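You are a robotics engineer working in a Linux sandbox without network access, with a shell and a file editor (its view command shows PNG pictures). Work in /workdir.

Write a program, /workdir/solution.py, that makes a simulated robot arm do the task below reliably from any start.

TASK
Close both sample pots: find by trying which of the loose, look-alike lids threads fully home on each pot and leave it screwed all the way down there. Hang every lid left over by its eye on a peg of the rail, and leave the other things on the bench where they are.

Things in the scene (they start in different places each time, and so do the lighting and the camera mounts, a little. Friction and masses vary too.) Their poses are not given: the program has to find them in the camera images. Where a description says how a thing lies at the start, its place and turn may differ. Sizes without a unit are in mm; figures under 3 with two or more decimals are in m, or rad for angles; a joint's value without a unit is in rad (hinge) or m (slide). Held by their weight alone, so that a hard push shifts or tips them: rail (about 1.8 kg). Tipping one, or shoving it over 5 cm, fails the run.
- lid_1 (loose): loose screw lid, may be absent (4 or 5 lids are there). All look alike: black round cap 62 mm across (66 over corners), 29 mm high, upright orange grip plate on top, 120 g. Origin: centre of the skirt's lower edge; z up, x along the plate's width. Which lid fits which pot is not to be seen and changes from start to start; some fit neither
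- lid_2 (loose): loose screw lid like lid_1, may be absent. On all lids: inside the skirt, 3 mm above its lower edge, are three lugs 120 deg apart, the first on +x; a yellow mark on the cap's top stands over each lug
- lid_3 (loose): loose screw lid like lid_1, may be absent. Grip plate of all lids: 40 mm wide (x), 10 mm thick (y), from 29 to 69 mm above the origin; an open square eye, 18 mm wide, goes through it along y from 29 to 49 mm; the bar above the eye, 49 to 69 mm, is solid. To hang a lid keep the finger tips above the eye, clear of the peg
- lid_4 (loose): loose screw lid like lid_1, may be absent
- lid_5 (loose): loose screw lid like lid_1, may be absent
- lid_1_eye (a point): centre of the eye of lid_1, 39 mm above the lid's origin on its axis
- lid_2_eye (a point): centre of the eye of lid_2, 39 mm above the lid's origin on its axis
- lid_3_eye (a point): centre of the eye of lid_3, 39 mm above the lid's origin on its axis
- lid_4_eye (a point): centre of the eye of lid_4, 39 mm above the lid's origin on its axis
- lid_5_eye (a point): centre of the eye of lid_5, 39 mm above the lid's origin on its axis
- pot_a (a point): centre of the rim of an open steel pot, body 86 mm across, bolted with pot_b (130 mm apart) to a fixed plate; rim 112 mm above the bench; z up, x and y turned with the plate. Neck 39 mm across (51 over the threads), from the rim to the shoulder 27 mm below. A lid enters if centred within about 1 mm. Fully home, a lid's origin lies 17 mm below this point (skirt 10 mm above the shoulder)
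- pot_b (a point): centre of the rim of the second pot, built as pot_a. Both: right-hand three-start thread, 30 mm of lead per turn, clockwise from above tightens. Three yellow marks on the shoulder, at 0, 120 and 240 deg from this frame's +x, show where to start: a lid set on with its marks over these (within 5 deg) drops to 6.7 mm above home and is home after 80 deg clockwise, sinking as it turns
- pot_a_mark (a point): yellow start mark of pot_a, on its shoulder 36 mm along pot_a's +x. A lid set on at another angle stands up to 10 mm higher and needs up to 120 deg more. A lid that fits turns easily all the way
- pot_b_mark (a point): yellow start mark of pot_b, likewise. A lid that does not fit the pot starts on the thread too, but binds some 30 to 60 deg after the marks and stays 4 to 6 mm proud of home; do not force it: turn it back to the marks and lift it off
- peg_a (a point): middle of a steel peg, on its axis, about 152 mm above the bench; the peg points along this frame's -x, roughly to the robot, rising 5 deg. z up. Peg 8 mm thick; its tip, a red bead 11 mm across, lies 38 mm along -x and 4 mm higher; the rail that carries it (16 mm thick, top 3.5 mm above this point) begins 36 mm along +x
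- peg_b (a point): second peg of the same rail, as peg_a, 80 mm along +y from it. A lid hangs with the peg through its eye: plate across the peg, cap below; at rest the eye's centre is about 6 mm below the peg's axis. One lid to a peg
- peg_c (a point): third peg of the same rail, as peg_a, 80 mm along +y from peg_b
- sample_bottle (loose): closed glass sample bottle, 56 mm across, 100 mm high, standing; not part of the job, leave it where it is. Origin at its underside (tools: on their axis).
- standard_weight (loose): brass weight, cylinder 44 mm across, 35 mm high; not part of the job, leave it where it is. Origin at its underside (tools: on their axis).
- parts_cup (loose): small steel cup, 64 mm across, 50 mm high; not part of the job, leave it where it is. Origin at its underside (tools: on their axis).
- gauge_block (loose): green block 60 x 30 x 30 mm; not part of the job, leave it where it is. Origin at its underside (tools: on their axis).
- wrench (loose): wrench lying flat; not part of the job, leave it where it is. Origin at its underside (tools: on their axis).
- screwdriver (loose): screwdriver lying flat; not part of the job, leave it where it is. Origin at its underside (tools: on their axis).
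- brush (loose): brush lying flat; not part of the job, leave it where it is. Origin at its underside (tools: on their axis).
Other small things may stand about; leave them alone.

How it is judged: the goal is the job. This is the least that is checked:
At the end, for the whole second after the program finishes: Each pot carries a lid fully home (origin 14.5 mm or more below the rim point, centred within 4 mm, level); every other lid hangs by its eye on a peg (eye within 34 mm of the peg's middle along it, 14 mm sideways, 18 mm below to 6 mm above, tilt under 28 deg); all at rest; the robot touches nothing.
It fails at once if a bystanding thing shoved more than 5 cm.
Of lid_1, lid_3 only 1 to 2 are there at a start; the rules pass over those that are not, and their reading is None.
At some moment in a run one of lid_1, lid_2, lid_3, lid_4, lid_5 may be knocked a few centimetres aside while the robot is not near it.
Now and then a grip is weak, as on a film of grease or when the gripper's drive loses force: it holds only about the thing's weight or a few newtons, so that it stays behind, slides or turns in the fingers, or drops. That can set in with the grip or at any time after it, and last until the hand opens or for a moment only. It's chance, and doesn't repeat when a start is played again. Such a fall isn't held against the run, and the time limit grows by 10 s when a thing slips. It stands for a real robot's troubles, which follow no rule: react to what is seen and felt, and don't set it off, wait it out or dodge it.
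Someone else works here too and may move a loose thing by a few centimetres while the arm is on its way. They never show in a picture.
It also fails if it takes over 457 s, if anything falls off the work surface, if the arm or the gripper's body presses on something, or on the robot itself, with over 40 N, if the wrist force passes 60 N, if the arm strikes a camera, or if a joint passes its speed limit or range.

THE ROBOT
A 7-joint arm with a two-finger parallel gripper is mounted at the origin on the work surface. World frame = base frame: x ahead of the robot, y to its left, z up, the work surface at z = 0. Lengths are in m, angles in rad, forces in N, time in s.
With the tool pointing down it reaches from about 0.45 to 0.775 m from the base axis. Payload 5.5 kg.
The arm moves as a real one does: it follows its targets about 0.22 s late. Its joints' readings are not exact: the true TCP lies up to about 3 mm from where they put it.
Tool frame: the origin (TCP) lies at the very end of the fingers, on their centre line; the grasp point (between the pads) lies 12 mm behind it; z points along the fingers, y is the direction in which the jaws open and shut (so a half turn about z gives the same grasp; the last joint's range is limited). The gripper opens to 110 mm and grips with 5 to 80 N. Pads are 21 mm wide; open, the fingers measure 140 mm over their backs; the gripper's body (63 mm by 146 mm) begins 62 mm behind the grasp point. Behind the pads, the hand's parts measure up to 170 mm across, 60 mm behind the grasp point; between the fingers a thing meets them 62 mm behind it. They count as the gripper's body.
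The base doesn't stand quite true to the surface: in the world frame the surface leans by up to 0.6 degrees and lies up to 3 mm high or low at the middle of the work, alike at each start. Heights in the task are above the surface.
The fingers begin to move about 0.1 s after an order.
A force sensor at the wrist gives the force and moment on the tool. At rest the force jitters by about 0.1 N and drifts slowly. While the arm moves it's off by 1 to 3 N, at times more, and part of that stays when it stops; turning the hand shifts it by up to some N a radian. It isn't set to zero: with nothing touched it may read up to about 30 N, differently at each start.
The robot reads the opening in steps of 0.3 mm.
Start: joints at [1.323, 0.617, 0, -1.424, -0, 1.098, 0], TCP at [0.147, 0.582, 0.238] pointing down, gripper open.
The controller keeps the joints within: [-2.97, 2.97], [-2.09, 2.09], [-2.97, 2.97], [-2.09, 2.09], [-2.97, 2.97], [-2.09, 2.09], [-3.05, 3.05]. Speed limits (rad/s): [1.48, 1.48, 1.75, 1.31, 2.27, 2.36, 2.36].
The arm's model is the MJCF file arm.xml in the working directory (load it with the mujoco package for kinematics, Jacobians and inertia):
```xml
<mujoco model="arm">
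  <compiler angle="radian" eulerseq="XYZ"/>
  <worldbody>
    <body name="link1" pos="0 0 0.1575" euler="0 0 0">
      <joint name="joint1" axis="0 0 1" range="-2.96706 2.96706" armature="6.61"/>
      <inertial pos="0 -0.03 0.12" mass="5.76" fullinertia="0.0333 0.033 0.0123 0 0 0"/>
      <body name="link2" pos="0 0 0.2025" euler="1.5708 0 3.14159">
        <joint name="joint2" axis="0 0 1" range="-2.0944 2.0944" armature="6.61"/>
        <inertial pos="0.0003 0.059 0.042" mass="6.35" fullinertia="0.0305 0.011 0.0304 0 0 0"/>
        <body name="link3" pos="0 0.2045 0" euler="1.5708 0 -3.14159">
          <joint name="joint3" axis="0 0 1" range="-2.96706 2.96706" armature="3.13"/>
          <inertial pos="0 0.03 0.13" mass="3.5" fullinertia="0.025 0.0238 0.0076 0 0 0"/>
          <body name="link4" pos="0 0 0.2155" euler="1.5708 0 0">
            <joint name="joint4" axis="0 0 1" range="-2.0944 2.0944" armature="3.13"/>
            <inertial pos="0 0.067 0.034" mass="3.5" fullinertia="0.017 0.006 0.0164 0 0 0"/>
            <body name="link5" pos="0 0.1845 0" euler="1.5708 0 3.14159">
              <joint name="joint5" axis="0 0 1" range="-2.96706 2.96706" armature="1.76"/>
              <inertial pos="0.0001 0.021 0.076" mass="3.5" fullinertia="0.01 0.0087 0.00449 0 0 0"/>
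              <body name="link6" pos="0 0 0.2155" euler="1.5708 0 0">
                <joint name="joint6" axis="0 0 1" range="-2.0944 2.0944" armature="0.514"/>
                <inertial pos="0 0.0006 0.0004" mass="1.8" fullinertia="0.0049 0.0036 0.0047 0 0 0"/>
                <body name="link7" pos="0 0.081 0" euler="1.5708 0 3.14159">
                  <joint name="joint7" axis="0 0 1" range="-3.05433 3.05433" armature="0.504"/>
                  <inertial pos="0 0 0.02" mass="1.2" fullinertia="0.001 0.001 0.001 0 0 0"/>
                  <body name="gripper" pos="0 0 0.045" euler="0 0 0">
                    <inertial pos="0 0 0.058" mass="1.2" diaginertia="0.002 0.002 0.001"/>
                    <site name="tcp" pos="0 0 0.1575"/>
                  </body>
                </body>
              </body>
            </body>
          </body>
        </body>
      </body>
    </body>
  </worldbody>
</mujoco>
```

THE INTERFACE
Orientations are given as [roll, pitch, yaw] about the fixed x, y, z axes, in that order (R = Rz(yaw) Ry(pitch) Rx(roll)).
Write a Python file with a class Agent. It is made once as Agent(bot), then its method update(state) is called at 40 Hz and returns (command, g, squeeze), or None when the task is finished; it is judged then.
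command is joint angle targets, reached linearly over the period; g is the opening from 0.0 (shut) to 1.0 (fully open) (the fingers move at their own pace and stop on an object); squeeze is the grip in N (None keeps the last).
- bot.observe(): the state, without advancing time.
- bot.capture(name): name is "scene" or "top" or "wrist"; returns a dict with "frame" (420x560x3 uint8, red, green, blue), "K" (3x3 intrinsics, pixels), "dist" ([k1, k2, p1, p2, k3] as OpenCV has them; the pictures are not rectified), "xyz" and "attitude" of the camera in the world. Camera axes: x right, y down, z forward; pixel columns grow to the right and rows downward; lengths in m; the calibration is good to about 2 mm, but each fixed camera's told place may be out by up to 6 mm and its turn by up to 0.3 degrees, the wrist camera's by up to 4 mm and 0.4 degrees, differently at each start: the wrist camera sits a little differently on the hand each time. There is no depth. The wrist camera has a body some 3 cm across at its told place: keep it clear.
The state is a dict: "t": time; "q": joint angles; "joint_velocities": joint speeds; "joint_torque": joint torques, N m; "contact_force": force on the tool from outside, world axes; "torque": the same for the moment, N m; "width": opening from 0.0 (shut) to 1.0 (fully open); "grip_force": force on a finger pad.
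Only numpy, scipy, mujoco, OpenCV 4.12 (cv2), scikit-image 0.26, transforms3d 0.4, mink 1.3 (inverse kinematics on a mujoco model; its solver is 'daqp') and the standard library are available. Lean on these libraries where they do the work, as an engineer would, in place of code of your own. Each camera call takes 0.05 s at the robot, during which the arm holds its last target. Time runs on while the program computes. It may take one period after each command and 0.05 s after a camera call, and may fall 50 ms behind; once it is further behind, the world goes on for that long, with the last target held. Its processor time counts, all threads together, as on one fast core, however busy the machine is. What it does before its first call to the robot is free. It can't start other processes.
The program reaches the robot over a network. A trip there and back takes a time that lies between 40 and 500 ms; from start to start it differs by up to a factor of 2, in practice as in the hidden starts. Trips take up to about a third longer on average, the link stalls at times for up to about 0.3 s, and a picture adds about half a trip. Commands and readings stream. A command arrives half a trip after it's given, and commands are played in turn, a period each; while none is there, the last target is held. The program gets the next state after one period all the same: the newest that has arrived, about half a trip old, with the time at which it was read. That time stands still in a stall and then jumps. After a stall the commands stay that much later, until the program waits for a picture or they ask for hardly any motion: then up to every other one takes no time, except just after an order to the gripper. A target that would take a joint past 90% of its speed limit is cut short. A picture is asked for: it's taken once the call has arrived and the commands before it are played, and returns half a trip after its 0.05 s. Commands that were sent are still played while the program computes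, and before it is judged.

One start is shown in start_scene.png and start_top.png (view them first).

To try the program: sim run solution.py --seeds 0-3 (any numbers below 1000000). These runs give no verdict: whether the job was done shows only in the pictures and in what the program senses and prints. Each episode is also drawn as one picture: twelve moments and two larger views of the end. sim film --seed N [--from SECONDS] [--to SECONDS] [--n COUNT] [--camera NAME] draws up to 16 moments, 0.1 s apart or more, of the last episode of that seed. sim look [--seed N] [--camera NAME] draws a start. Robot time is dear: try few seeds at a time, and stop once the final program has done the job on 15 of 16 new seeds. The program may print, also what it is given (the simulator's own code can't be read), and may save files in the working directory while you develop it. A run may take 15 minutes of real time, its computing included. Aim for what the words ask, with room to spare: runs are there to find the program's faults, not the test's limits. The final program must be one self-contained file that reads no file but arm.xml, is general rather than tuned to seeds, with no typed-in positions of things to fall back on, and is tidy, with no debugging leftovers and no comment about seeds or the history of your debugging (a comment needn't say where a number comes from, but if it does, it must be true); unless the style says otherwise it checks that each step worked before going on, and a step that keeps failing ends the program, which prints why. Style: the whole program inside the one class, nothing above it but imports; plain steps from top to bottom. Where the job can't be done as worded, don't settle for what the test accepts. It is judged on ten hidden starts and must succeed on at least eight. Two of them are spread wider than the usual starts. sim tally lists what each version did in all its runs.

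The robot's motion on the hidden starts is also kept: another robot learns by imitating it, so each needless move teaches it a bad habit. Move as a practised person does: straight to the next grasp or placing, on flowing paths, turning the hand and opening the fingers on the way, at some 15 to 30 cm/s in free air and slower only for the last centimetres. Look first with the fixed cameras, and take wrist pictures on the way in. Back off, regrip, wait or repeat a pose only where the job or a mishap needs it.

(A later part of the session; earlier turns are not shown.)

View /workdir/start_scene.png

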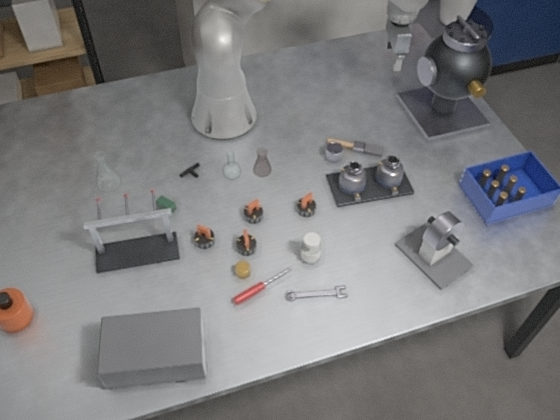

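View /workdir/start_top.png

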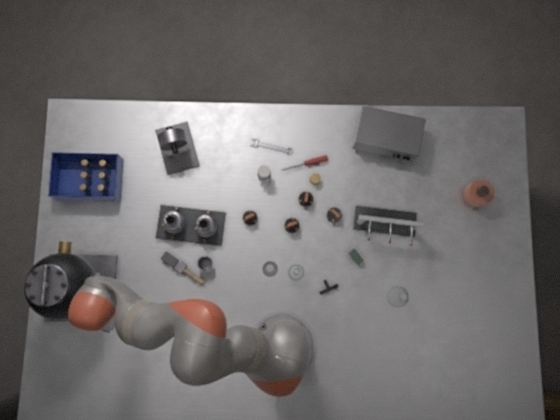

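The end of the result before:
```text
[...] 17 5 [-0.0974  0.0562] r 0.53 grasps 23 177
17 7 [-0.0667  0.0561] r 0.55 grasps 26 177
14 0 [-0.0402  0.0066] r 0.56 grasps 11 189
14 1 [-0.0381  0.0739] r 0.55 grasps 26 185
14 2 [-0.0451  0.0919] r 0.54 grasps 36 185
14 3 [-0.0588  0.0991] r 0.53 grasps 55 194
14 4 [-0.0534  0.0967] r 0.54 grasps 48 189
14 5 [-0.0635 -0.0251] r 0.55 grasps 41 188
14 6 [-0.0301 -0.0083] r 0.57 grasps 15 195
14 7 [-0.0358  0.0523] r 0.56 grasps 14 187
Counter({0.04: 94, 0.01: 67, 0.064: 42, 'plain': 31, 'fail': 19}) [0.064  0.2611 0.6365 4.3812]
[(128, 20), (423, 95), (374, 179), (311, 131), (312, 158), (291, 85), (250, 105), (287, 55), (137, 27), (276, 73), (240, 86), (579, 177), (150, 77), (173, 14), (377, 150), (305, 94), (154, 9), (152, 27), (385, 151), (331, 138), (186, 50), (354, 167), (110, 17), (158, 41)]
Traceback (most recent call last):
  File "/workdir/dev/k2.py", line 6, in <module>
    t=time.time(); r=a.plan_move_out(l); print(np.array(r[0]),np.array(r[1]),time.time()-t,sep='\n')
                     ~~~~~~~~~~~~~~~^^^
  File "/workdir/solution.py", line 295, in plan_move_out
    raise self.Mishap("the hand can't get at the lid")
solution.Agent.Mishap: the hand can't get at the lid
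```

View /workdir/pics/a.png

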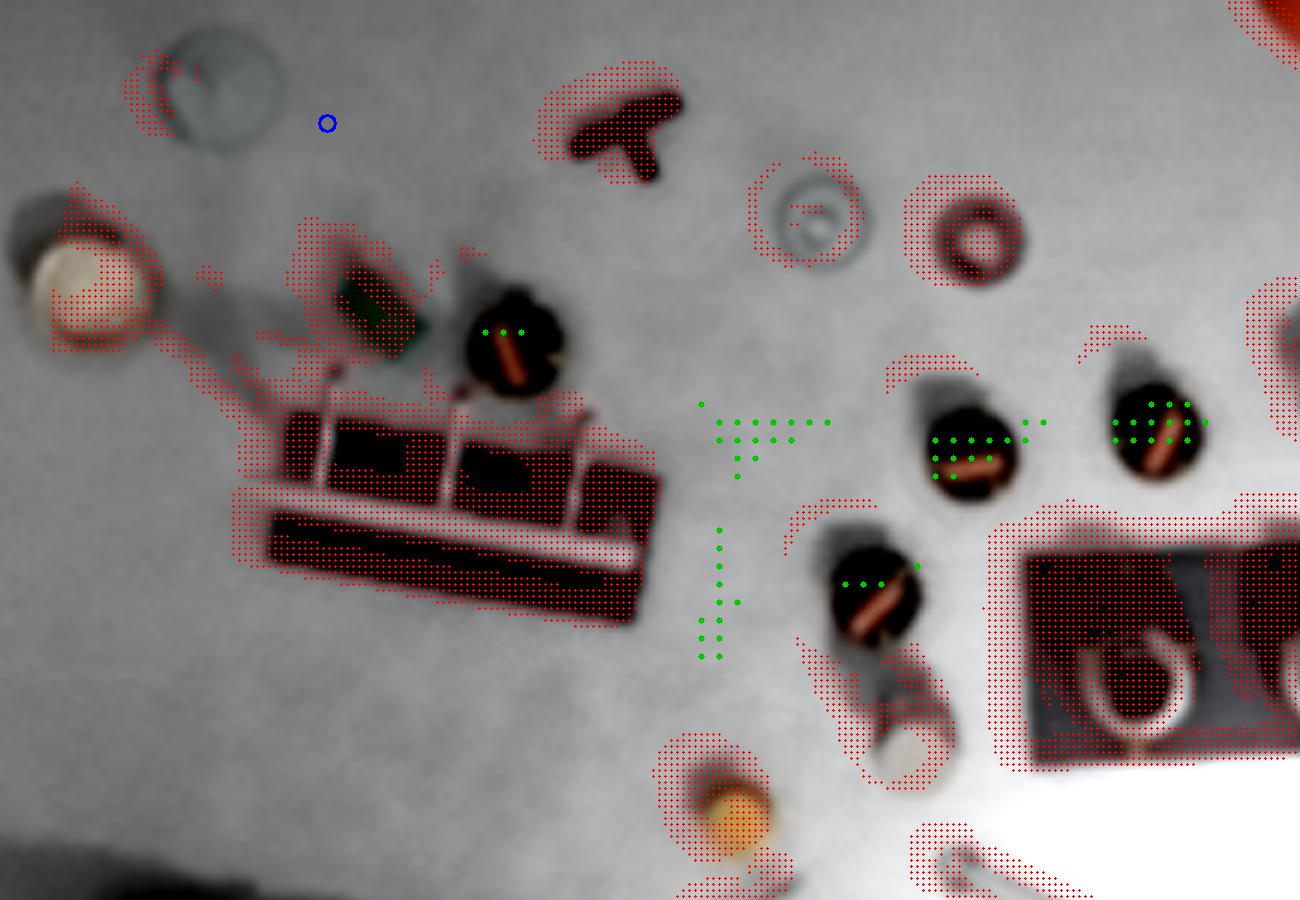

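```bash
cd /workdir; cat -n solution.py | sed -n 1,620p
```

```bash
cd /workdir; cat dev/d2.py dev/k2.py dev/k3.py; sim tally
```

```text
     1	from itertools import product
     2	from types import SimpleNamespace
     3	
     4	import cv2
     5	import mink
     6	import mujoco
     7	import numpy as np
     8	from scipy import ndimage
     9	from scipy.optimize import least_squares, minimize
    10	from scipy.spatial.distance import cdist
    11	from scipy.spatial.transform import Rotation
    12	
    13	
    14	class Agent:
    15	    """Closes two pots with the lids that fit them and hangs the other lids on the rail.
    16	
    17	    The steps are generators that yield once a control period. A "frame" is a 4x4 transform. A hand
    18	    "pose" is [x, y, z, yaw, tilt]: fingers down, turned by yaw, leaning by tilt about the jaw axis.
    19	    """
    20	
    21	    class Failed(Exception):
    22	        """The job can't go on."""
    23	
    24	    class Mishap(Exception):
    25	        """A step went wrong; the lid has to be found and picked up afresh."""
    26	
    27	    # Arm and hand.
    28	    DT = 0.025
    29	    FAST, TURN = 0.26, 1.7  # m/s and rad/s in free air
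    30	    JOINT_SPEED = np.array([1.48, 1.48, 1.75, 1.31, 2.27, 2.36, 2.36])
    31	    STROKE, OPEN, NARROW = 0.110, 0.040, 0.027  # at the narrow opening the fingers are no wider than a lid
    32	    SQUEEZE = 16.0  # N; in so light a grip a lid slides before the wrist is overloaded
    33	    CRUISE = 0.135  # height that clears the things standing about
    34	
    35	    # Lid, pots and rail, each in its own frame.
    36	    THIRDS = np.radians([0, 120, 240])
    37	    SPOKES = np.c_[np.cos(THIRDS), np.sin(THIRDS), np.zeros(3)]
    38	    GRIP_Z, EYE_Z = 0.052, 0.039
    39	    PLATE = np.array([[x, y, z] for x in (-0.02, 0.02) for y in (-0.005, 0.005) for z in (0.029, 0.069)])
    40	    CAP = np.array([[0.033 * np.cos(a), 0.033 * np.sin(a), z] for a in np.arange(12) * np.pi / 6 for z in (0, 0.029)])
    41	    LID_MARKS = 0.0253 * SPOKES + [0, 0, 0.030]
    42	    RIMS = np.array([[0, -0.065, 0], [0, 0.065, 0]])
    43	    POT_MARKS = (RIMS[:, None] + 0.0368 * SPOKES + [0, 0, -0.027]).reshape(6, 3)
    44	    BOLTS = np.array([[x, y, -0.087] for x in (-0.06, 0.06) for y in (-0.065, 0.065)])
    45	    HOME, SEAT, LEAD = 0.017, 0.0067, 0.030 / (2 * np.pi)  # below the rim, above home, m/rad
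    46	    PEGS = np.array([[0, -0.08, 0], [0, 0, 0], [0, 0.08, 0]])
    47	    PEG_RISE = np.tan(np.radians(5))
    48	    BEADS = PEGS + [-0.038, 0, 0.0035]
    49	
    50	    # Plan view of the bench that the top camera's picture is laid on.
    51	    CELL = 0.004
    52	    GRID = np.stack(np.meshgrid(np.arange(0.15, 0.92, CELL), np.arange(-0.72, 0.72, CELL), indexing="ij"), -1)
    53	    RADIUS = np.linalg.norm(GRID, axis=2)
    54	
    55	    def __init__(self, bot):
    56	        self.bot = bot
    57	        model = mujoco.MjModel.from_xml_path("arm.xml")
    58	        self.arm = mink.Configuration(model)
    59	        self.reach = mink.FrameTask("tcp", "site", position_cost=1.0, orientation_cost=0.3)
    60	        self.elbow_up = mink.PostureTask(model, cost=[0, 0, 0.02, 0, 0, 0, 0])
    61	        self.elbow_up.set_target(np.zeros(7))
    62	        self.limits = [mink.ConfigurationLimit(model, min_distance_from_limits=0.005)]
    63	        self.opening = self.STROKE
    64	        self.held, self.held_width = None, 0.0  # frame of the lid in the hand, and its width in the jaws
    65	        self.camera_fix = np.eye(4)  # true place of the wrist camera, seen from its told place
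    66	        self.mark_views, self.bead_views, self.gripped_bars = [], [], []
    67	        self.open_pots, self.free_pegs = [0, 1], [0, 1, 2]
    68	        self.steps = self.job()
    69	
    70	    def update(self, state):
    71	        self.state = state
    72	        try:
    73	            next(self.steps)
    74	        except StopIteration:
    75	            return None
    76	        except self.Failed as why:
    77	            print("Stopped:", why)
    78	            return None
    79	        return self.q, self.opening / self.STROKE, self.SQUEEZE
    80	
    81	    # ------------------------------------------------------------------ the job
    82	
    83	    def job(self):
    84	        self.q = self.state["q"].copy()
    85	        self.pose = self.start = self.measured_pose()
    86	        self.survey()
    87	        yield from self.look_at_pots()
    88	        while self.lids:
    89	            lid = min(self.lids, key=self.rank)
    90	            try:
    91	                yield from self.pick(lid)
    92	                yield from self.put_away(lid)
    93	                self.lids = self.others(lid) or self.stray_lids()
    94	            except self.Mishap as what:
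    95	                print(f"{self.state['t']:.0f} s: {what}")
    96	                lid.mishaps += 1
    97	                if lid.mishaps > 6 or lid.put_off > 2:
    98	                    raise self.Failed(f"one lid keeps going wrong: {what}")
    99	                yield from self.let_go(lid)
   100	        if self.open_pots:
   101	            raise self.Failed("no lid was found that fits the open pot")
   102	        print("Done: both pots are closed and the other lids hang on the rail.")
   103	
   104	    def rank(self, lid):
   105	        """First a lid on a pot or already begun, then one that hung lids would shut in, then the nearest."""
   106	        spot = lid.frame[:3, 3]
   107	        x, y, _ = self.apply(np.linalg.inv(self.rail), spot)
   108	        under_pegs = abs(x) < 0.11 and abs(y) < 0.10
   109	        from_pots = np.linalg.norm(spot - self.stand[:3, 3])
   110	        return self.pot_under(spot) is None, lid.put_off, -lid.mishaps, not under_pegs, from_pots
   111	
   112	    def others(self, lid):
   113	        return [other for other in self.lids if other is not lid]
   114	
   115	    def look_at_pots(self):
   116	        """On the way to the first lid, see which way round the pots' marks lie."""
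   117	        yaw = self.nearest_yaw(self.stand[:3, 3], [self.yaw_of(self.stand) + np.radians(170)])
   118	        self.opening = self.OPEN
   119	        rough = self.stand
   120	        for back, height in ((0.045, 0.2), (0.015, 0.23), (0.07, 0.23)):  # further views only if the first will not do
   121	            yield from self.move((np.r_[rough[:2, 3] + back * self.heading(yaw), height, yaw, 0], self.FAST))
   122	            view = yield from self.look()
   123	            stands = [rough, rough @ self.frame(yaw=np.pi)]
   124	            seen = [len(self.pair_up(view, view.marks, self.apply(stand, self.POT_MARKS), 0.035)) for stand in stands]
   125	            self.stand = stands[np.argmax(seen)]
   126	            if self.refine_pots(view, 0.035, least=3):
   127	                break
   128	        else:
   129	            raise self.Failed("the marks on the pots are not to be seen")
   130	        # The top camera is out by about the same everywhere.
   131	        error = rough[:3, 3] - self.stand[:3, 3]
   132	        for frame in [self.rail] + [lid.frame for lid in self.lids]:
   133	            frame[:3, 3] -= error
   134	        for spots in (self.floor, self.clutter, self.bottles):
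   135	            spots -= error[:2]
   136	
   137	    def put_away(self, lid):
   138	        """Try the lid on each open pot, the nearer first; hang it up if it fits none."""
   139	        untried = [pot for pot in self.open_pots if pot not in lid.tried]
   140	        for pot in sorted(untried, key=lambda pot: np.linalg.norm(self.rim(pot) - self.pose[:3])):
   141	            yaw = yield from self.bring_to(pot)
   142	            yield from self.set_on(pot, yaw)
   143	            if (yield from self.screw_down(pot, yaw)):
   144	                yield from self.release(self.OPEN)
   145	                self.open_pots.remove(pot)
   146	                return
   147	            lid.tried.append(pot)
   148	            yield from self.lift_off(pot, yaw)
   149	        yield from self.hang(lid)
   150	
   151	    # ------------------------------------------------------------------ picking up
   152	
   153	    def pick(self, lid):
   154	        """Take the lid by the bar of its plate, from straight above."""
   155	        for _ in range(4):
   156	            yield from self.look_at(lid)
   157	            grasp = self.grasp_pose(lid)
   158	            if grasp is not None:
   159	                break
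   160	            yield from self.move_out(lid)
   161	        else:
   162	            raise self.Mishap("there is no room for the hand at the lid")
   163	        self.opening = self.NARROW if lid.frame[2, 2] > 0.99 else self.OPEN
   164	        yield from self.travel(self.above(grasp, 0.075), (self.above(grasp, 0.035), 0.15), (grasp, 0.09), speed=0.16)
   165	        yield from self.grip(lid, 0.010)
   166	        self.square_up()
   167	        pot = self.pot_under(lid.frame[:3, 3])
   168	        if pot is not None:
   169	            yield from self.unscrew(lid, pot)
   170	
   171	    def square_up(self):
   172	        """The jaws centre the plate and turn it flat to the pads."""
   173	        bar, normal = self.apply(self.held, [0, 0, self.GRIP_Z]) * [1, 0, 1], self.held[:3, 1]
   174	        turn, _ = Rotation.align_vectors([0, np.sign(normal[1]), 0], normal)
   175	        self.held[:3, :3] = turn.as_matrix() @ self.held[:3, :3]
   176	        self.held[:3, 3] = bar - self.GRIP_Z * self.held[:3, 2]
   177	
   178	    def unscrew(self, lid, pot):
   179	        """Take off a lid that was left on a pot. Its height tells in which third of a turn it stands."""
   180	        third, sunk = self.THIRDS[1], self.rim(pot)[2] - self.HOME + self.SEAT - lid.frame[2, 3]
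   181	        turned = (self.yaw_of(self.stand) - self.yaw_of(lid.frame) + 0.15) % third - 0.15
   182	        if sunk > 0.0035 and turned < 0.15:
   183	            turned += third
   184	        height = max(self.SEAT - sunk + turned * self.LEAD, self.SEAT) + 0.0005
   185	        yield from self.move(*[(self.on_pot(pot, height + rise, self.pose[3] + turned), speed)
   186	                               for rise, speed in ((0, 0.006), (0.001, 0.005), (0.038, 0.05))])
   187	
   188	    def look_at(self, lid):
   189	        """Come in over the lid and locate it with the wrist camera; if it is not there, look from higher up."""
   190	        self.opening = self.OPEN
   191	        misses = 0
   192	        for _ in range(8):
   193	            spot = lid.frame[:3, 3]
   194	            yield from self.travel(self.view_pose(lid, 0.26 if misses else spot[2] + 0.145))
   195	            view = yield from self.look()
   196	            self.refine_rail(view)
   197	            if self.find_lid(view, lid):
   198	                if not misses and np.linalg.norm(lid.frame[:3, 3] - spot) < 0.014:
   199	                    return
   200	                misses = 0  # it has moved and may still be sliding: come in over its new place
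   201	            else:
   202	                misses += 1
   203	                if misses == 2:
   204	                    yield from self.search(lid)
   205	                if misses == 3:
   206	                    break
   207	        raise self.Failed("a lid is not to be found")
   208	
   209	    def view_pose(self, lid, height):
   210	        """Pose over the lid, turned as the grasp will be."""
   211	        spot, grasp = lid.frame[:3, 3], self.grasp_pose(lid)
   212	        if grasp is not None:
   213	            yaw = grasp[3]
   214	        elif np.hypot(*spot[:2]) < 0.43:
   215	            yaw = self.nearest_yaw(spot, np.arctan2(spot[1], spot[0]) + np.array([0.5, -0.5]) * np.pi)
   216	        else:
   217	            yaw = next(self.side_grasps(lid), (self.pose,))[0][3]
   218	        back = 0.045 if grasp is None else 0.015  # further back to see what is in the way
   219	        over = spot[:2] + back * self.heading(yaw)
   220	        over *= np.clip(np.hypot(*over), 0.415, 0.77) / np.hypot(*over)
   221	        return np.r_[over, height, yaw, 0]
   222	
   223	    @staticmethod
   224	    def upright(lid):
   225	        return lid.frame[2, 2] > 0.9
   226	
   227	    def grasp_pose(self, lid):
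   228	        """Pose that takes the plate from straight above, or None if the hand has no room there."""
   229	        centre = self.apply(lid.frame, [0, 0, self.GRIP_Z])
   230	        on_pot = self.pot_under(lid.frame[:3, 3]) is not None
   231	        yaws = self.yaws_in_range(centre, self.yaw_of(lid.frame) + np.array([0, np.pi]), -2.3 if on_pot else 0)
   232	        balls = self.obstacles(but=lid)
   233	        balls = balls[balls[:, 2] > 0.1]  # below this the fingers stay within the lid's outline
   234	        for yaw in yaws if on_pot or self.upright(lid) else []:
   235	            pose = np.r_[centre[:2] + 0.0015 * self.heading(yaw), centre[2], yaw, 0]
   236	            held = np.linalg.inv(self.tool(pose)) @ lid.frame
   237	            if on_pot or self.clear([pose, self.above(pose, 0.13)], self.NARROW, balls, held):
   238	                return pose
   239	        return None
   240	
   241	    def side_grasps(self, lid):
   242	        """Other grasps (pose, width of the lid there) that the hand has room for, the easiest first."""
   243	        bar, cap, axis = self.apply(lid.frame, [0, 0, 0.06]), self.apply(lid.frame, [0, 0, 0.015]), lid.frame[:3, 2]
   244	        options = []  # (awkwardness, point between the pads, yaw, tilt in degrees, width)
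   245	        if self.upright(lid):
   246	            for quarter, tilt in product(range(4), range(-50, 51, 10)):
   247	                yaw = self.yaw_of(lid.frame) + quarter * np.pi / 2
   248	                options.append((abs(tilt) + quarter % 2, bar, yaw, tilt, 0.040 if quarter % 2 else 0.010))
   249	            yaws, shifts = self.yaw_of(self.rail) + np.arange(16) * np.pi / 8, (0, -0.011, 0.011, -0.0195, 0.0195)
   250	            for yaw, tilt, shift in product(yaws, range(-35, 36, 5), shifts):  # shifted, the pads' edges hold the cap
   251	                point = cap + np.r_[shift * self.heading(yaw), 0.009]
   252	                options.append((25 + abs(tilt) + 2000 * abs(shift), point, yaw, tilt, 0.064))
   253	        else:  # toppled: take it by the cap, leaning in from the side of the plate
   254	            for tilt in (40, 48, 32, 55, 24, 12, 0):
   255	                options.append((len(options), cap, np.arctan2(axis[1], axis[0]), -tilt, 0.064))
   256	                options.append((len(options), cap, np.arctan2(-axis[1], -axis[0]), tilt, 0.064))
   257	        poses = [(awkward + 3 * abs(turned - self.pose[3]), np.r_[point, turned, np.radians(tilt)], width)
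   258	                 for awkward, point, yaw, tilt, width in options for turned in self.yaws_in_range(point, [yaw])]
   259	        balls, cramped = self.obstacles(but=lid), []
   260	        for _, pose, width in sorted(poses, key=lambda option: option[0]):
   261	            pose = self.backed(pose, -0.008)
< truncated lines 262-385 >
   386	
   387	    def screw_down(self, pot, yaw):
   388	        """Turn clockwise, sinking with the thread, until the lid is tight. Returns whether it is home."""
   389	        turn, turned, stop = 0.0, 0.0, None
   390	        while (self.torque()[2] < 0.1 or turned < 0.15) and self.width() < 0.012:
   391	            if turned > np.radians(128):
   392	                raise self.Mishap("the lid does not come tight")
   393	            if stop is None and turned > 0.1 and self.force()[2] > 5:
   394	                stop = self.touch_height(pot)  # the lid sinks no further; only the thread's play is left
   395	            turn = min(turn + np.radians(28 if stop is None else 14) * self.DT, np.radians(130))
   396	            height = self.SEAT + 0.0006 - turn * self.LEAD if stop is None else stop
   397	            yield from self.step(self.on_pot(pot, height, yaw - turn))
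   398	            # The sensor's zero wanders as the hand turns, but more slowly than the load of a lid coming tight rises.
   399	            advance = max(yaw - self.measured_pose()[3] - turned, 0)
   400	            turned += advance
   401	            self.unloaded_torque += np.clip(self.torque(), -0.4 * advance, 0.4 * advance)
   402	            if stop is None and turned > 0.1:
   403	                self.unloaded_force += np.clip(self.force(), -5 * advance, 5 * advance)
   404	        if turned > np.radians(85) and self.height_on(pot) < 0.002:
   405	            return True
   406	        if turned < np.radians(75) and stop is not None and stop > 0.0025 and self.width() < 0.012:
   407	            return False
   408	        raise self.Mishap("it is not clear whether the lid fits")
   409	
   410	    def lift_off(self, pot, yaw):
   411	        """Turn back to the marks, rising with the thread, and lift the lid off."""
   412	        start, low = yaw - self.pose[3], self.pose[2] - self.on_pot(pot, 0, self.pose[3])[2]
   413	        for share in np.linspace(0, 1, int(start / np.radians(55) / self.DT) + 8):
   414	            turn = start * (1 + np.cos(np.pi * share)) / 2
   415	            yield from self.step(self.on_pot(pot, max(low, self.SEAT + 0.001 - turn * self.LEAD), yaw - turn))
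   416	        yield from self.wait(0.15)
   417	        yield from self.move((self.on_pot(pot, 0.016, yaw), 0.03), (self.on_pot(pot, 0.045, yaw), 0.10))
   418	
   419	    def on_pot(self, pot, height, yaw):
   420	        """Pose that holds the lid centred on the pot, at a height above home."""
   421	        return self.carry_pose(self.rim(pot) + [0, 0, height - self.HOME], yaw)
   422	
   423	    def height_on(self, pot):
   424	        return (self.tool(self.measured_pose()) @ self.held)[2, 3] - self.rim(pot)[2] + self.HOME
   425	
   426	    def touch_height(self, pot):
   427	        """Height at which the lid began to press, allowing for the give of the grip."""
   428	        return self.height_on(pot) + self.force()[2] / 30e3
   429	
   430	    def rim(self, pot):
   431	        return self.apply(self.stand, self.RIMS[pot])
   432	
   433	    def pot_under(self, spot, within=0.022):
   434	        """The open pot whose rim is nearest to the spot, if within this distance; else None."""
   435	        apart = {pot: np.linalg.norm(spot - self.rim(pot)) for pot in self.open_pots}
   436	        return min((pot for pot in apart if apart[pot] < within), key=apart.get, default=None)
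   437	
   438	    def bench(self):
   439	        return self.stand[2, 3] - 0.112
   440	
   441	    # ------------------------------------------------------------------ hanging a lid
   442	
   443	    def choose_peg(self, lid):
   444	        """The free peg furthest from the lids still to be picked up; for the last lid, the nearest."""
   445	        if not self.free_pegs:
   446	            raise self.Failed("a lid fits no open pot and all pegs are taken")
   447	        pegs = self.apply(self.rail, self.PEGS)
   448	        waiting = np.array([other.frame[:3, 3] for other in self.others(lid)])
   449	        if len(waiting):
   450	            return max(self.free_pegs, key=lambda peg: np.linalg.norm(waiting - pegs[peg], axis=1).min())
   451	        return min(self.free_pegs, key=lambda peg: np.linalg.norm(pegs[peg] - self.pose[:3]))
   452	
   453	    def hang(self, lid):
   454	        """Thread the lid's eye over a peg, lower it, let go and see that it stays."""
   455	        peg = self.choose_peg(lid)
   456	        first_on_end = peg != 1 and len(self.free_pegs) == 3  # then turn the camera towards the other pegs
   457	        sides = np.pi / 2 * np.array([peg - 1] if first_on_end else [1, -1])
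   458	
   459	        def threaded(along, up=0.0008):
   460	            """Pose with the eye at a place along the peg."""
   461	            eye = self.apply(self.rail, self.PEGS[peg] + [along, 0, up - self.PEG_RISE * along])
   462	            return self.carry_pose(eye - [0, 0, self.EYE_Z], self.nearest_yaw(eye, self.yaw_of(self.rail) + sides))
   463	
   464	        yield from self.travel(threaded(-0.105))
   465	        view = yield from self.look()
   466	        self.check_hold(view)
   467	        if not self.refine_rail(view):
   468	            raise self.Mishap("the pegs are not to be seen")
   469	        self.tare()
   470	        for pose in self.path((threaded(-0.088), 0.07), (threaded(-0.052), 0.07), (threaded(-0.030), 0.03),
   471	                              (threaded(-0.007), 0.045), (threaded(-0.007, -0.004), 0.02)):
   472	            if np.linalg.norm(self.force()) > 6:
   473	                yield from self.move((threaded(-0.105), 0.08))
   474	                raise self.Mishap("the lid bumped into the peg")
   475	            if self.dropped():
   476	                break
   477	            yield from self.step(pose)
   478	        yield from self.wait(0.15)
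   479	        lid.frame = self.tool(self.pose) @ self.held
   480	        yield from self.release(self.NARROW, 0.06)
   481	        for _ in range(2):
   482	            view = yield from self.look()
   483	            if self.hangs_on(view, peg):
   484	                self.free_pegs.remove(peg)
   485	                return
   486	        lid.frame[2, 3] = self.bench()
   487	        raise self.Mishap("the lid did not stay on the peg")
   488	
   489	    # ------------------------------------------------------------------ after a mishap
   490	
   491	    def let_go(self, lid):
   492	        """Free the hand and note where to look for the lid."""
   493	        if self.held is None:
   494	            return
   495	        carried = self.tool(self.measured_pose()) @ self.held
   496	        spot = carried[:3, 3]
   497	        if self.dropped():
   498	            self.held = None
   499	            pot = self.pot_under([*spot[:2], self.stand[2, 3]], 0.1)
   500	            landed = [*spot[:2], self.bench()] if pot is None else self.rim(pot) - [0, 0, self.HOME - self.SEAT]
   501	            lid.frame = self.frame(landed, yaw=self.yaw_of(carried))
   502	        elif self.pot_under((self.tool(self.pose) @ self.held)[:3, 3] + [0, 0, 0.012], 0.013) is not None:
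   503	            lid.frame = carried
   504	            yield from self.release(self.OPEN)
   505	        else:
   506	            place = self.carry_pose(np.r_[self.free_spots(lid, spot[:2])[0], self.bench() + 0.001], self.pose[3])
   507	            try:
   508	                yield from self.travel(self.above(place, self.CRUISE), (self.above(place, 0.05), 0.18),
   509	                                       (self.above(place, 0.018), 0.06))
   510	                yield from self.set_down(lid, place, self.OPEN)
   511	            except self.Mishap:
   512	                yield from self.let_go(lid)
   513	
   514	    def search(self, lid):
   515	        """Take the arm out of the top camera's view and see where the bench has turned darker or redder."""
   516	        yield from self.travel(self.start)
   517	        view = yield from self.look("top")
   518	        darker = np.log((self.first_view.rgb + 10) / (view.rgb + 10))
   519	        change = cv2.GaussianBlur(np.maximum(darker[..., 1], 2 * (darker[..., 2] - darker[..., 0])), (0, 0), 3)
   520	        change = self.plan_view(view, change, 0.03) * (abs(self.RADIUS - 0.58) < 0.27)
   521	        pixels = self.project(view, np.dstack([self.GRID, np.full_like(self.RADIUS, 0.03)]))
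   522	        for plate in self.project(view, self.known_plates(lid)):
   523	            change *= np.linalg.norm(pixels - plate, axis=2) > 14
   524	        if change.max() < 0.15:
   525	            raise self.Failed("a lid is not to be found")
   526	        lid.frame = self.frame([*self.GRID[np.unravel_index(change.argmax(), change.shape)], self.bench()])
   527	        lid.tried = []  # it may be another lid than the one that was lost
   528	
   529	    def free_spots(self, lid, near):
   530	        """Places on the bench where a lid can stand and be gripped from above, near and roomy ones first."""
   531	        balls = self.obstacles(but=lid)
   532	        apart = np.linalg.norm(self.floor[:, None] - balls[:, :2], axis=2) - balls[:, 3]
   533	        free = (apart > np.where(balls[:, 2] > 0.1, 0.09, 0.055)).all(1)
   534	        if not free.any():
   535	            raise self.Failed("there is no free place on the bench to set a lid down")
   536	        cost = np.linalg.norm(self.floor - near, axis=1) - 2 * np.minimum(self.room(self.floor), 0.08)
   537	        return self.floor[free][np.argsort(cost[free])]
   538	
   539	    # ------------------------------------------------------------------ room for the hand
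   540	
   541	    def obstacles(self, but=None):
   542	        """Pots, rail, bottle and lids as balls [x, y, z, radius]."""
   543	        def lid_balls(frame):
   544	            return [np.r_[self.apply(frame, [0, 0, 0.012]), 0.034], np.r_[self.apply(frame, [0, 0, 0.05]), 0.028]]
   545	
   546	        balls = [np.r_[spot, z, 0.028] for spot in self.bottles for z in (0.025, 0.05, 0.077)]
   547	        for pot in range(2):
   548	            balls += [np.r_[self.rim(pot) - [0, 0, depth], 0.046] for depth in (0.044, 0.08)]
   549	            if pot not in self.open_pots:
   550	                balls += lid_balls(self.frame(self.rim(pot) - [0, 0, self.HOME]))
   551	        for peg, middle in enumerate(self.PEGS):
   552	            balls += [np.r_[self.apply(self.rail, middle + [x, 0, -self.PEG_RISE * x]), 0.006]
   553	                      for x in np.arange(-0.038, 0.04, 0.008)]
   554	            if peg not in self.free_pegs:
   555	                balls += lid_balls(self.rail @ self.frame(middle + [-0.01, 0, -0.045]))
   556	        balls += [np.r_[self.apply(self.rail, [0.044, y, -0.004]), 0.011] for y in np.arange(-0.115, 0.116, 0.01)]
   557	        balls += [np.r_[self.apply(self.rail, [0.05, y, -z]), 0.014]
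   558	                  for y in (-0.105, 0.105) for z in np.arange(0.02, 0.15, 0.02)]
   559	        for lid in self.others(but) if but else []:
   560	            balls += lid_balls(lid.frame)
   561	        return np.array(balls)
   562	
   563	    def clear(self, poses, opening, balls, held=None):
   564	        """Whether hand and held lid pass through the poses within reach, off the bench and touching no ball."""
   565	        back = opening / 2 + 0.02
   566	        parts = np.array([[[-0.013, -back, -0.074], [0.013, back, 0]],  # fingers
   567	                          [[-0.032, -0.074, -0.16], [0.032, 0.074, -0.072]],  # body
   568	                          [[-0.085, -0.003, -0.156], [0, 0.034, -0.12]],  # camera
   569	                          [[-0.065, -0.065, -0.36], [0.065, 0.065, -0.16]]])  # wrist
   570	        for start, end in zip(poses, poses[1:]):
   571	            count = int(np.linalg.norm(end[:3] - start[:3]) / 0.015 + abs(end - start)[3:].max() / 0.15) + 2
   572	            for pose in np.linspace(start, end, count):
   573	                hand = self.tool(pose)
   574	                shoulder_to_wrist = np.linalg.norm(self.apply(hand, [0, 0, -0.2835]) - [0, 0, 0.36])
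   575	                if not 0.415 < shoulder_to_wrist < 0.81:
   576	                    return False
   577	                lowest = hand[2, 3] + (parts * hand[2, :3]).min(1).sum(1) - self.bench()
   578	                if (lowest < [0.004, 0.035, 0.035, 0.06]).any():  # low things lie about
   579	                    return False
   580	                centres = ((balls[:, :3] - hand[:3, 3]) @ hand[:3, :3])[:, None]
   581	                gaps = np.linalg.norm(centres - np.clip(centres, parts[:, 0], parts[:, 1]), axis=2)
   582	                if held is not None:
   583	                    gaps = np.c_[gaps, np.linalg.norm(centres[:, 0] - self.apply(held, [0, 0, 0.015]), axis=1) - 0.033]
   584	                if (gaps - balls[:, 3:]).min() < 0.008:
   585	                    return False
   586	        return True
   587	
   588	    def room(self, spots):
   589	        """Distance of each spot on the bench from the nearest clutter that the top camera saw."""
   590	        return cdist(spots, self.clutter).min(1)
   591	
   592	    def room_beside(self, pose, back):
   593	        """Room under the two sides of the hand, this far behind the finger tips."""
   594	        return self.room(self.apply(self.tool(pose), [[0, -0.048, -back], [0, 0.048, -back]])[:, :2]).min()
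   595	
   596	    def solvable(self, poses):
   597	        q = self.q
   598	        for start, end in zip([self.pose, *poses], poses):
   599	            for pose in np.linspace(start, end, 6)[1:]:
   600	                q = self.solve(pose, q, 4)
   601	                if np.linalg.norm(self.reach.compute_error(self.arm)) > 0.003:
   602	                    return False
   603	        return True
   604	
   605	    # ------------------------------------------------------------------ moving
   606	
   607	    def travel(self, goal, *then, short=0.0, speed=FAST):
   608	        """Go to the goal over whatever is in between, and on through the legs `then`; or stop `short` of it."""
   609	        balls, share = self.obstacles(), np.linspace(0, 1, 41)
   610	        line = self.pose + share[:, None] * (goal - self.pose)
   611	        apart = np.linalg.norm(line[:, None, :2] - balls[:, :2], axis=2) - balls[:, 3]
   612	        tops = balls[:, 2] + balls[:, 3] + 0.022
   613	        hanging = 0 if self.held is None else self.held[2, 3]
   614	        need = np.maximum(np.where(apart < 0.045, tops + hanging, 0), np.where(apart < 0.095, tops - 0.072, 0)).max(1)
   615	        need = np.maximum(need, min(goal[2], self.CRUISE + hanging))
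   616	        need[[0, -1]] = np.maximum(need[[0, -1]], [self.pose[2], goal[2]])
   617	        corners = [0]
   618	        while corners[-1] < 40:  # a string pulled taut over the heights needed
   619	            i = corners[-1]
   620	            corners.append(40 - np.argmax(np.round((need[i + 1:] - need[i]) / (share[i + 1:] - share[i]), 6)[::-1]))
```

```text
from j import *
import time,collections,importlib
from multiprocessing import Pool
def scene(i):
    if i==0:
        a,b,p=replay('1fbc'); a.rail=a.frame([.4255,-.2823,.1502],yaw=-.1577)
    else:
        o=pickle.load(open(sorted(glob.glob('/workdir/data/start_*'))[i-1],'rb'))
        class B:
            def capture(s,n): return o[n]
            def observe(s): return o['st']
        a=Agent(B()); a.state=o['st']; a.q=o['st']['q']; a.pose=a.measured_pose()
    return a
def run(i):
    rng=np.random.default_rng(i); a=scene(i); out=[]; orig=a.standing_lids
    if i: a.survey()
    L=a.lids; rail=a.rail
    for k in range(10 if i else 16):
        loc=[rng.uniform(-.10,-.028),rng.uniform(-.08,.16),0]; yaw=rng.uniform(0,6.28)
        if i==0 and k==0: loc=[-.0549,.0163,0]; yaw=-2.7733
        p=a.apply(rail,loc); p[2]=0
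        if np.hypot(*p[:2])<.40: continue
        l=NS(frame=a.frame(p,yaw=yaw),tried=[],mishaps=0,put_off=0); lids=[l]+[x for x in L if np.linalg.norm(x.frame[:3,3]-p)>.085][:4]
        if i:
            fx=(a.stand,a.rail); a.fixtures=lambda v:fx; a.standing_lids=lambda v:lids; a.survey()
        a.lids=lids
        a.pose=np.r_[p[:2]*max(1,.42/np.hypot(*p[:2])),.19,np.pi,0]; a.q=a.solve(a.pose,np.array([0,.6,0,-1.4,0,1.1,0]),30)
        if a.grasp_pose(l) is not None: out.append(('plain',0)); continue
        t=time.process_time()
        try: c,_,w=a.plan_move_out(l); r=round(w,3)
        except (a.Failed,a.Mishap) as e: r='fail'; print(i,k,np.array(loc[:2]),'r %.2f'%np.hypot(*p[:2]),'grasps',len(list(a.side_grasps(l))),len(a.floor))
        out.append((r,time.process_time()-t))
    return out
if __name__=='__main__':
    with Pool(4) as P: R=sum(P.map(run,range(25),1),[])
    print(collections.Counter(r for r,_ in R),np.percentile([t for _,t in R],[50,90,97,100]))
from d2 import *
a=scene(0)
p=a.apply(a.rail,[-.0549,.0163,0]); p[2]=0
l=NS(frame=a.frame(p,yaw=-2.7733),tried=[],mishaps=0,put_off=0); a.lids=[l]+[x for x in a.lids if np.linalg.norm(x.frame[:3,3]-p)>.085]
a.pose=np.r_[p[:2],.19,np.pi,0]; a.q=a.solve(a.pose,np.array([0,.6,0,-1.4,0,1.1,0]),30)
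t=time.time(); r=a.plan_move_out(l); print(np.array(r[0]),np.array(r[1]),time.time()-t,sep='\n')
from d2 import *
a=scene(0); v=a.first_view
im=a.plan_view(v,v.rgb,0.02); im=cv2.resize(np.clip((im-np.median(im))*2+140,0,255).astype(np.uint8),None,fx=6,fy=6,interpolation=cv2.INTER_CUBIC)
px=lambda p:(int((p[1]+.72)/.004*6+3),int((p[0]-.15)/.004*6+3))
for p in a.clutter: cv2.circle(im,px(p),1,(255,0,0),-1)
for p in a.floor: cv2.circle(im,px(p),3,(0,200,0),-1)
cv2.circle(im,px((.23,-.37)),8,(0,0,255),2)
save('a.png',im[:900,200:1500])
versions 1-7: 33 runs
version 8, dev/_run.py: 2 runs, on seeds 4-5; peak wrist force 63 N, highest fall 98 mm
version 9, dev/_run.py: 4 runs, on seeds 3-6; peak wrist force 36 N, highest fall 23 mm
version 10, dev/_run.py: 4 runs, on seeds 6-9; peak wrist force 70 N, highest fall 1 mm
version 11, dev/_run.py: 4 runs, on seeds 6,10-12; peak wrist force 66 N, highest fall 3 mm
version 12, dev/_run.py: 4 runs, on seeds 6,13-15; peak wrist force 30 N, highest fall 1 mm
version 13, dev/_run.py: 4 runs, on seeds 15-18; peak wrist force 32 N, highest fall 1 mm
version 14, dev/_run.py: 4 runs, on seeds 19-22; peak wrist force 61 N, highest fall 104 mm
version 15, dev/_run.py: 4 runs, on seeds 19-22; peak wrist force 35 N, highest fall 78 mm
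version 16, dev/_run.py: 4 runs, on seeds 22-25; peak wrist force 85 N, highest fall 53 mm
version 17, solution.py: 8 runs, on seeds 100-107; peak wrist force 32 N, highest fall 3 mm
version 18, dev/_run.py: 1 runs, on seeds 105; peak wrist force 2 N, highest fall 0 mm
version 19, solution.py: 4 runs, on seeds 105,108-110; peak wrist force 32 N, highest fall 1 mm
The program as it stands hasn't run.
```

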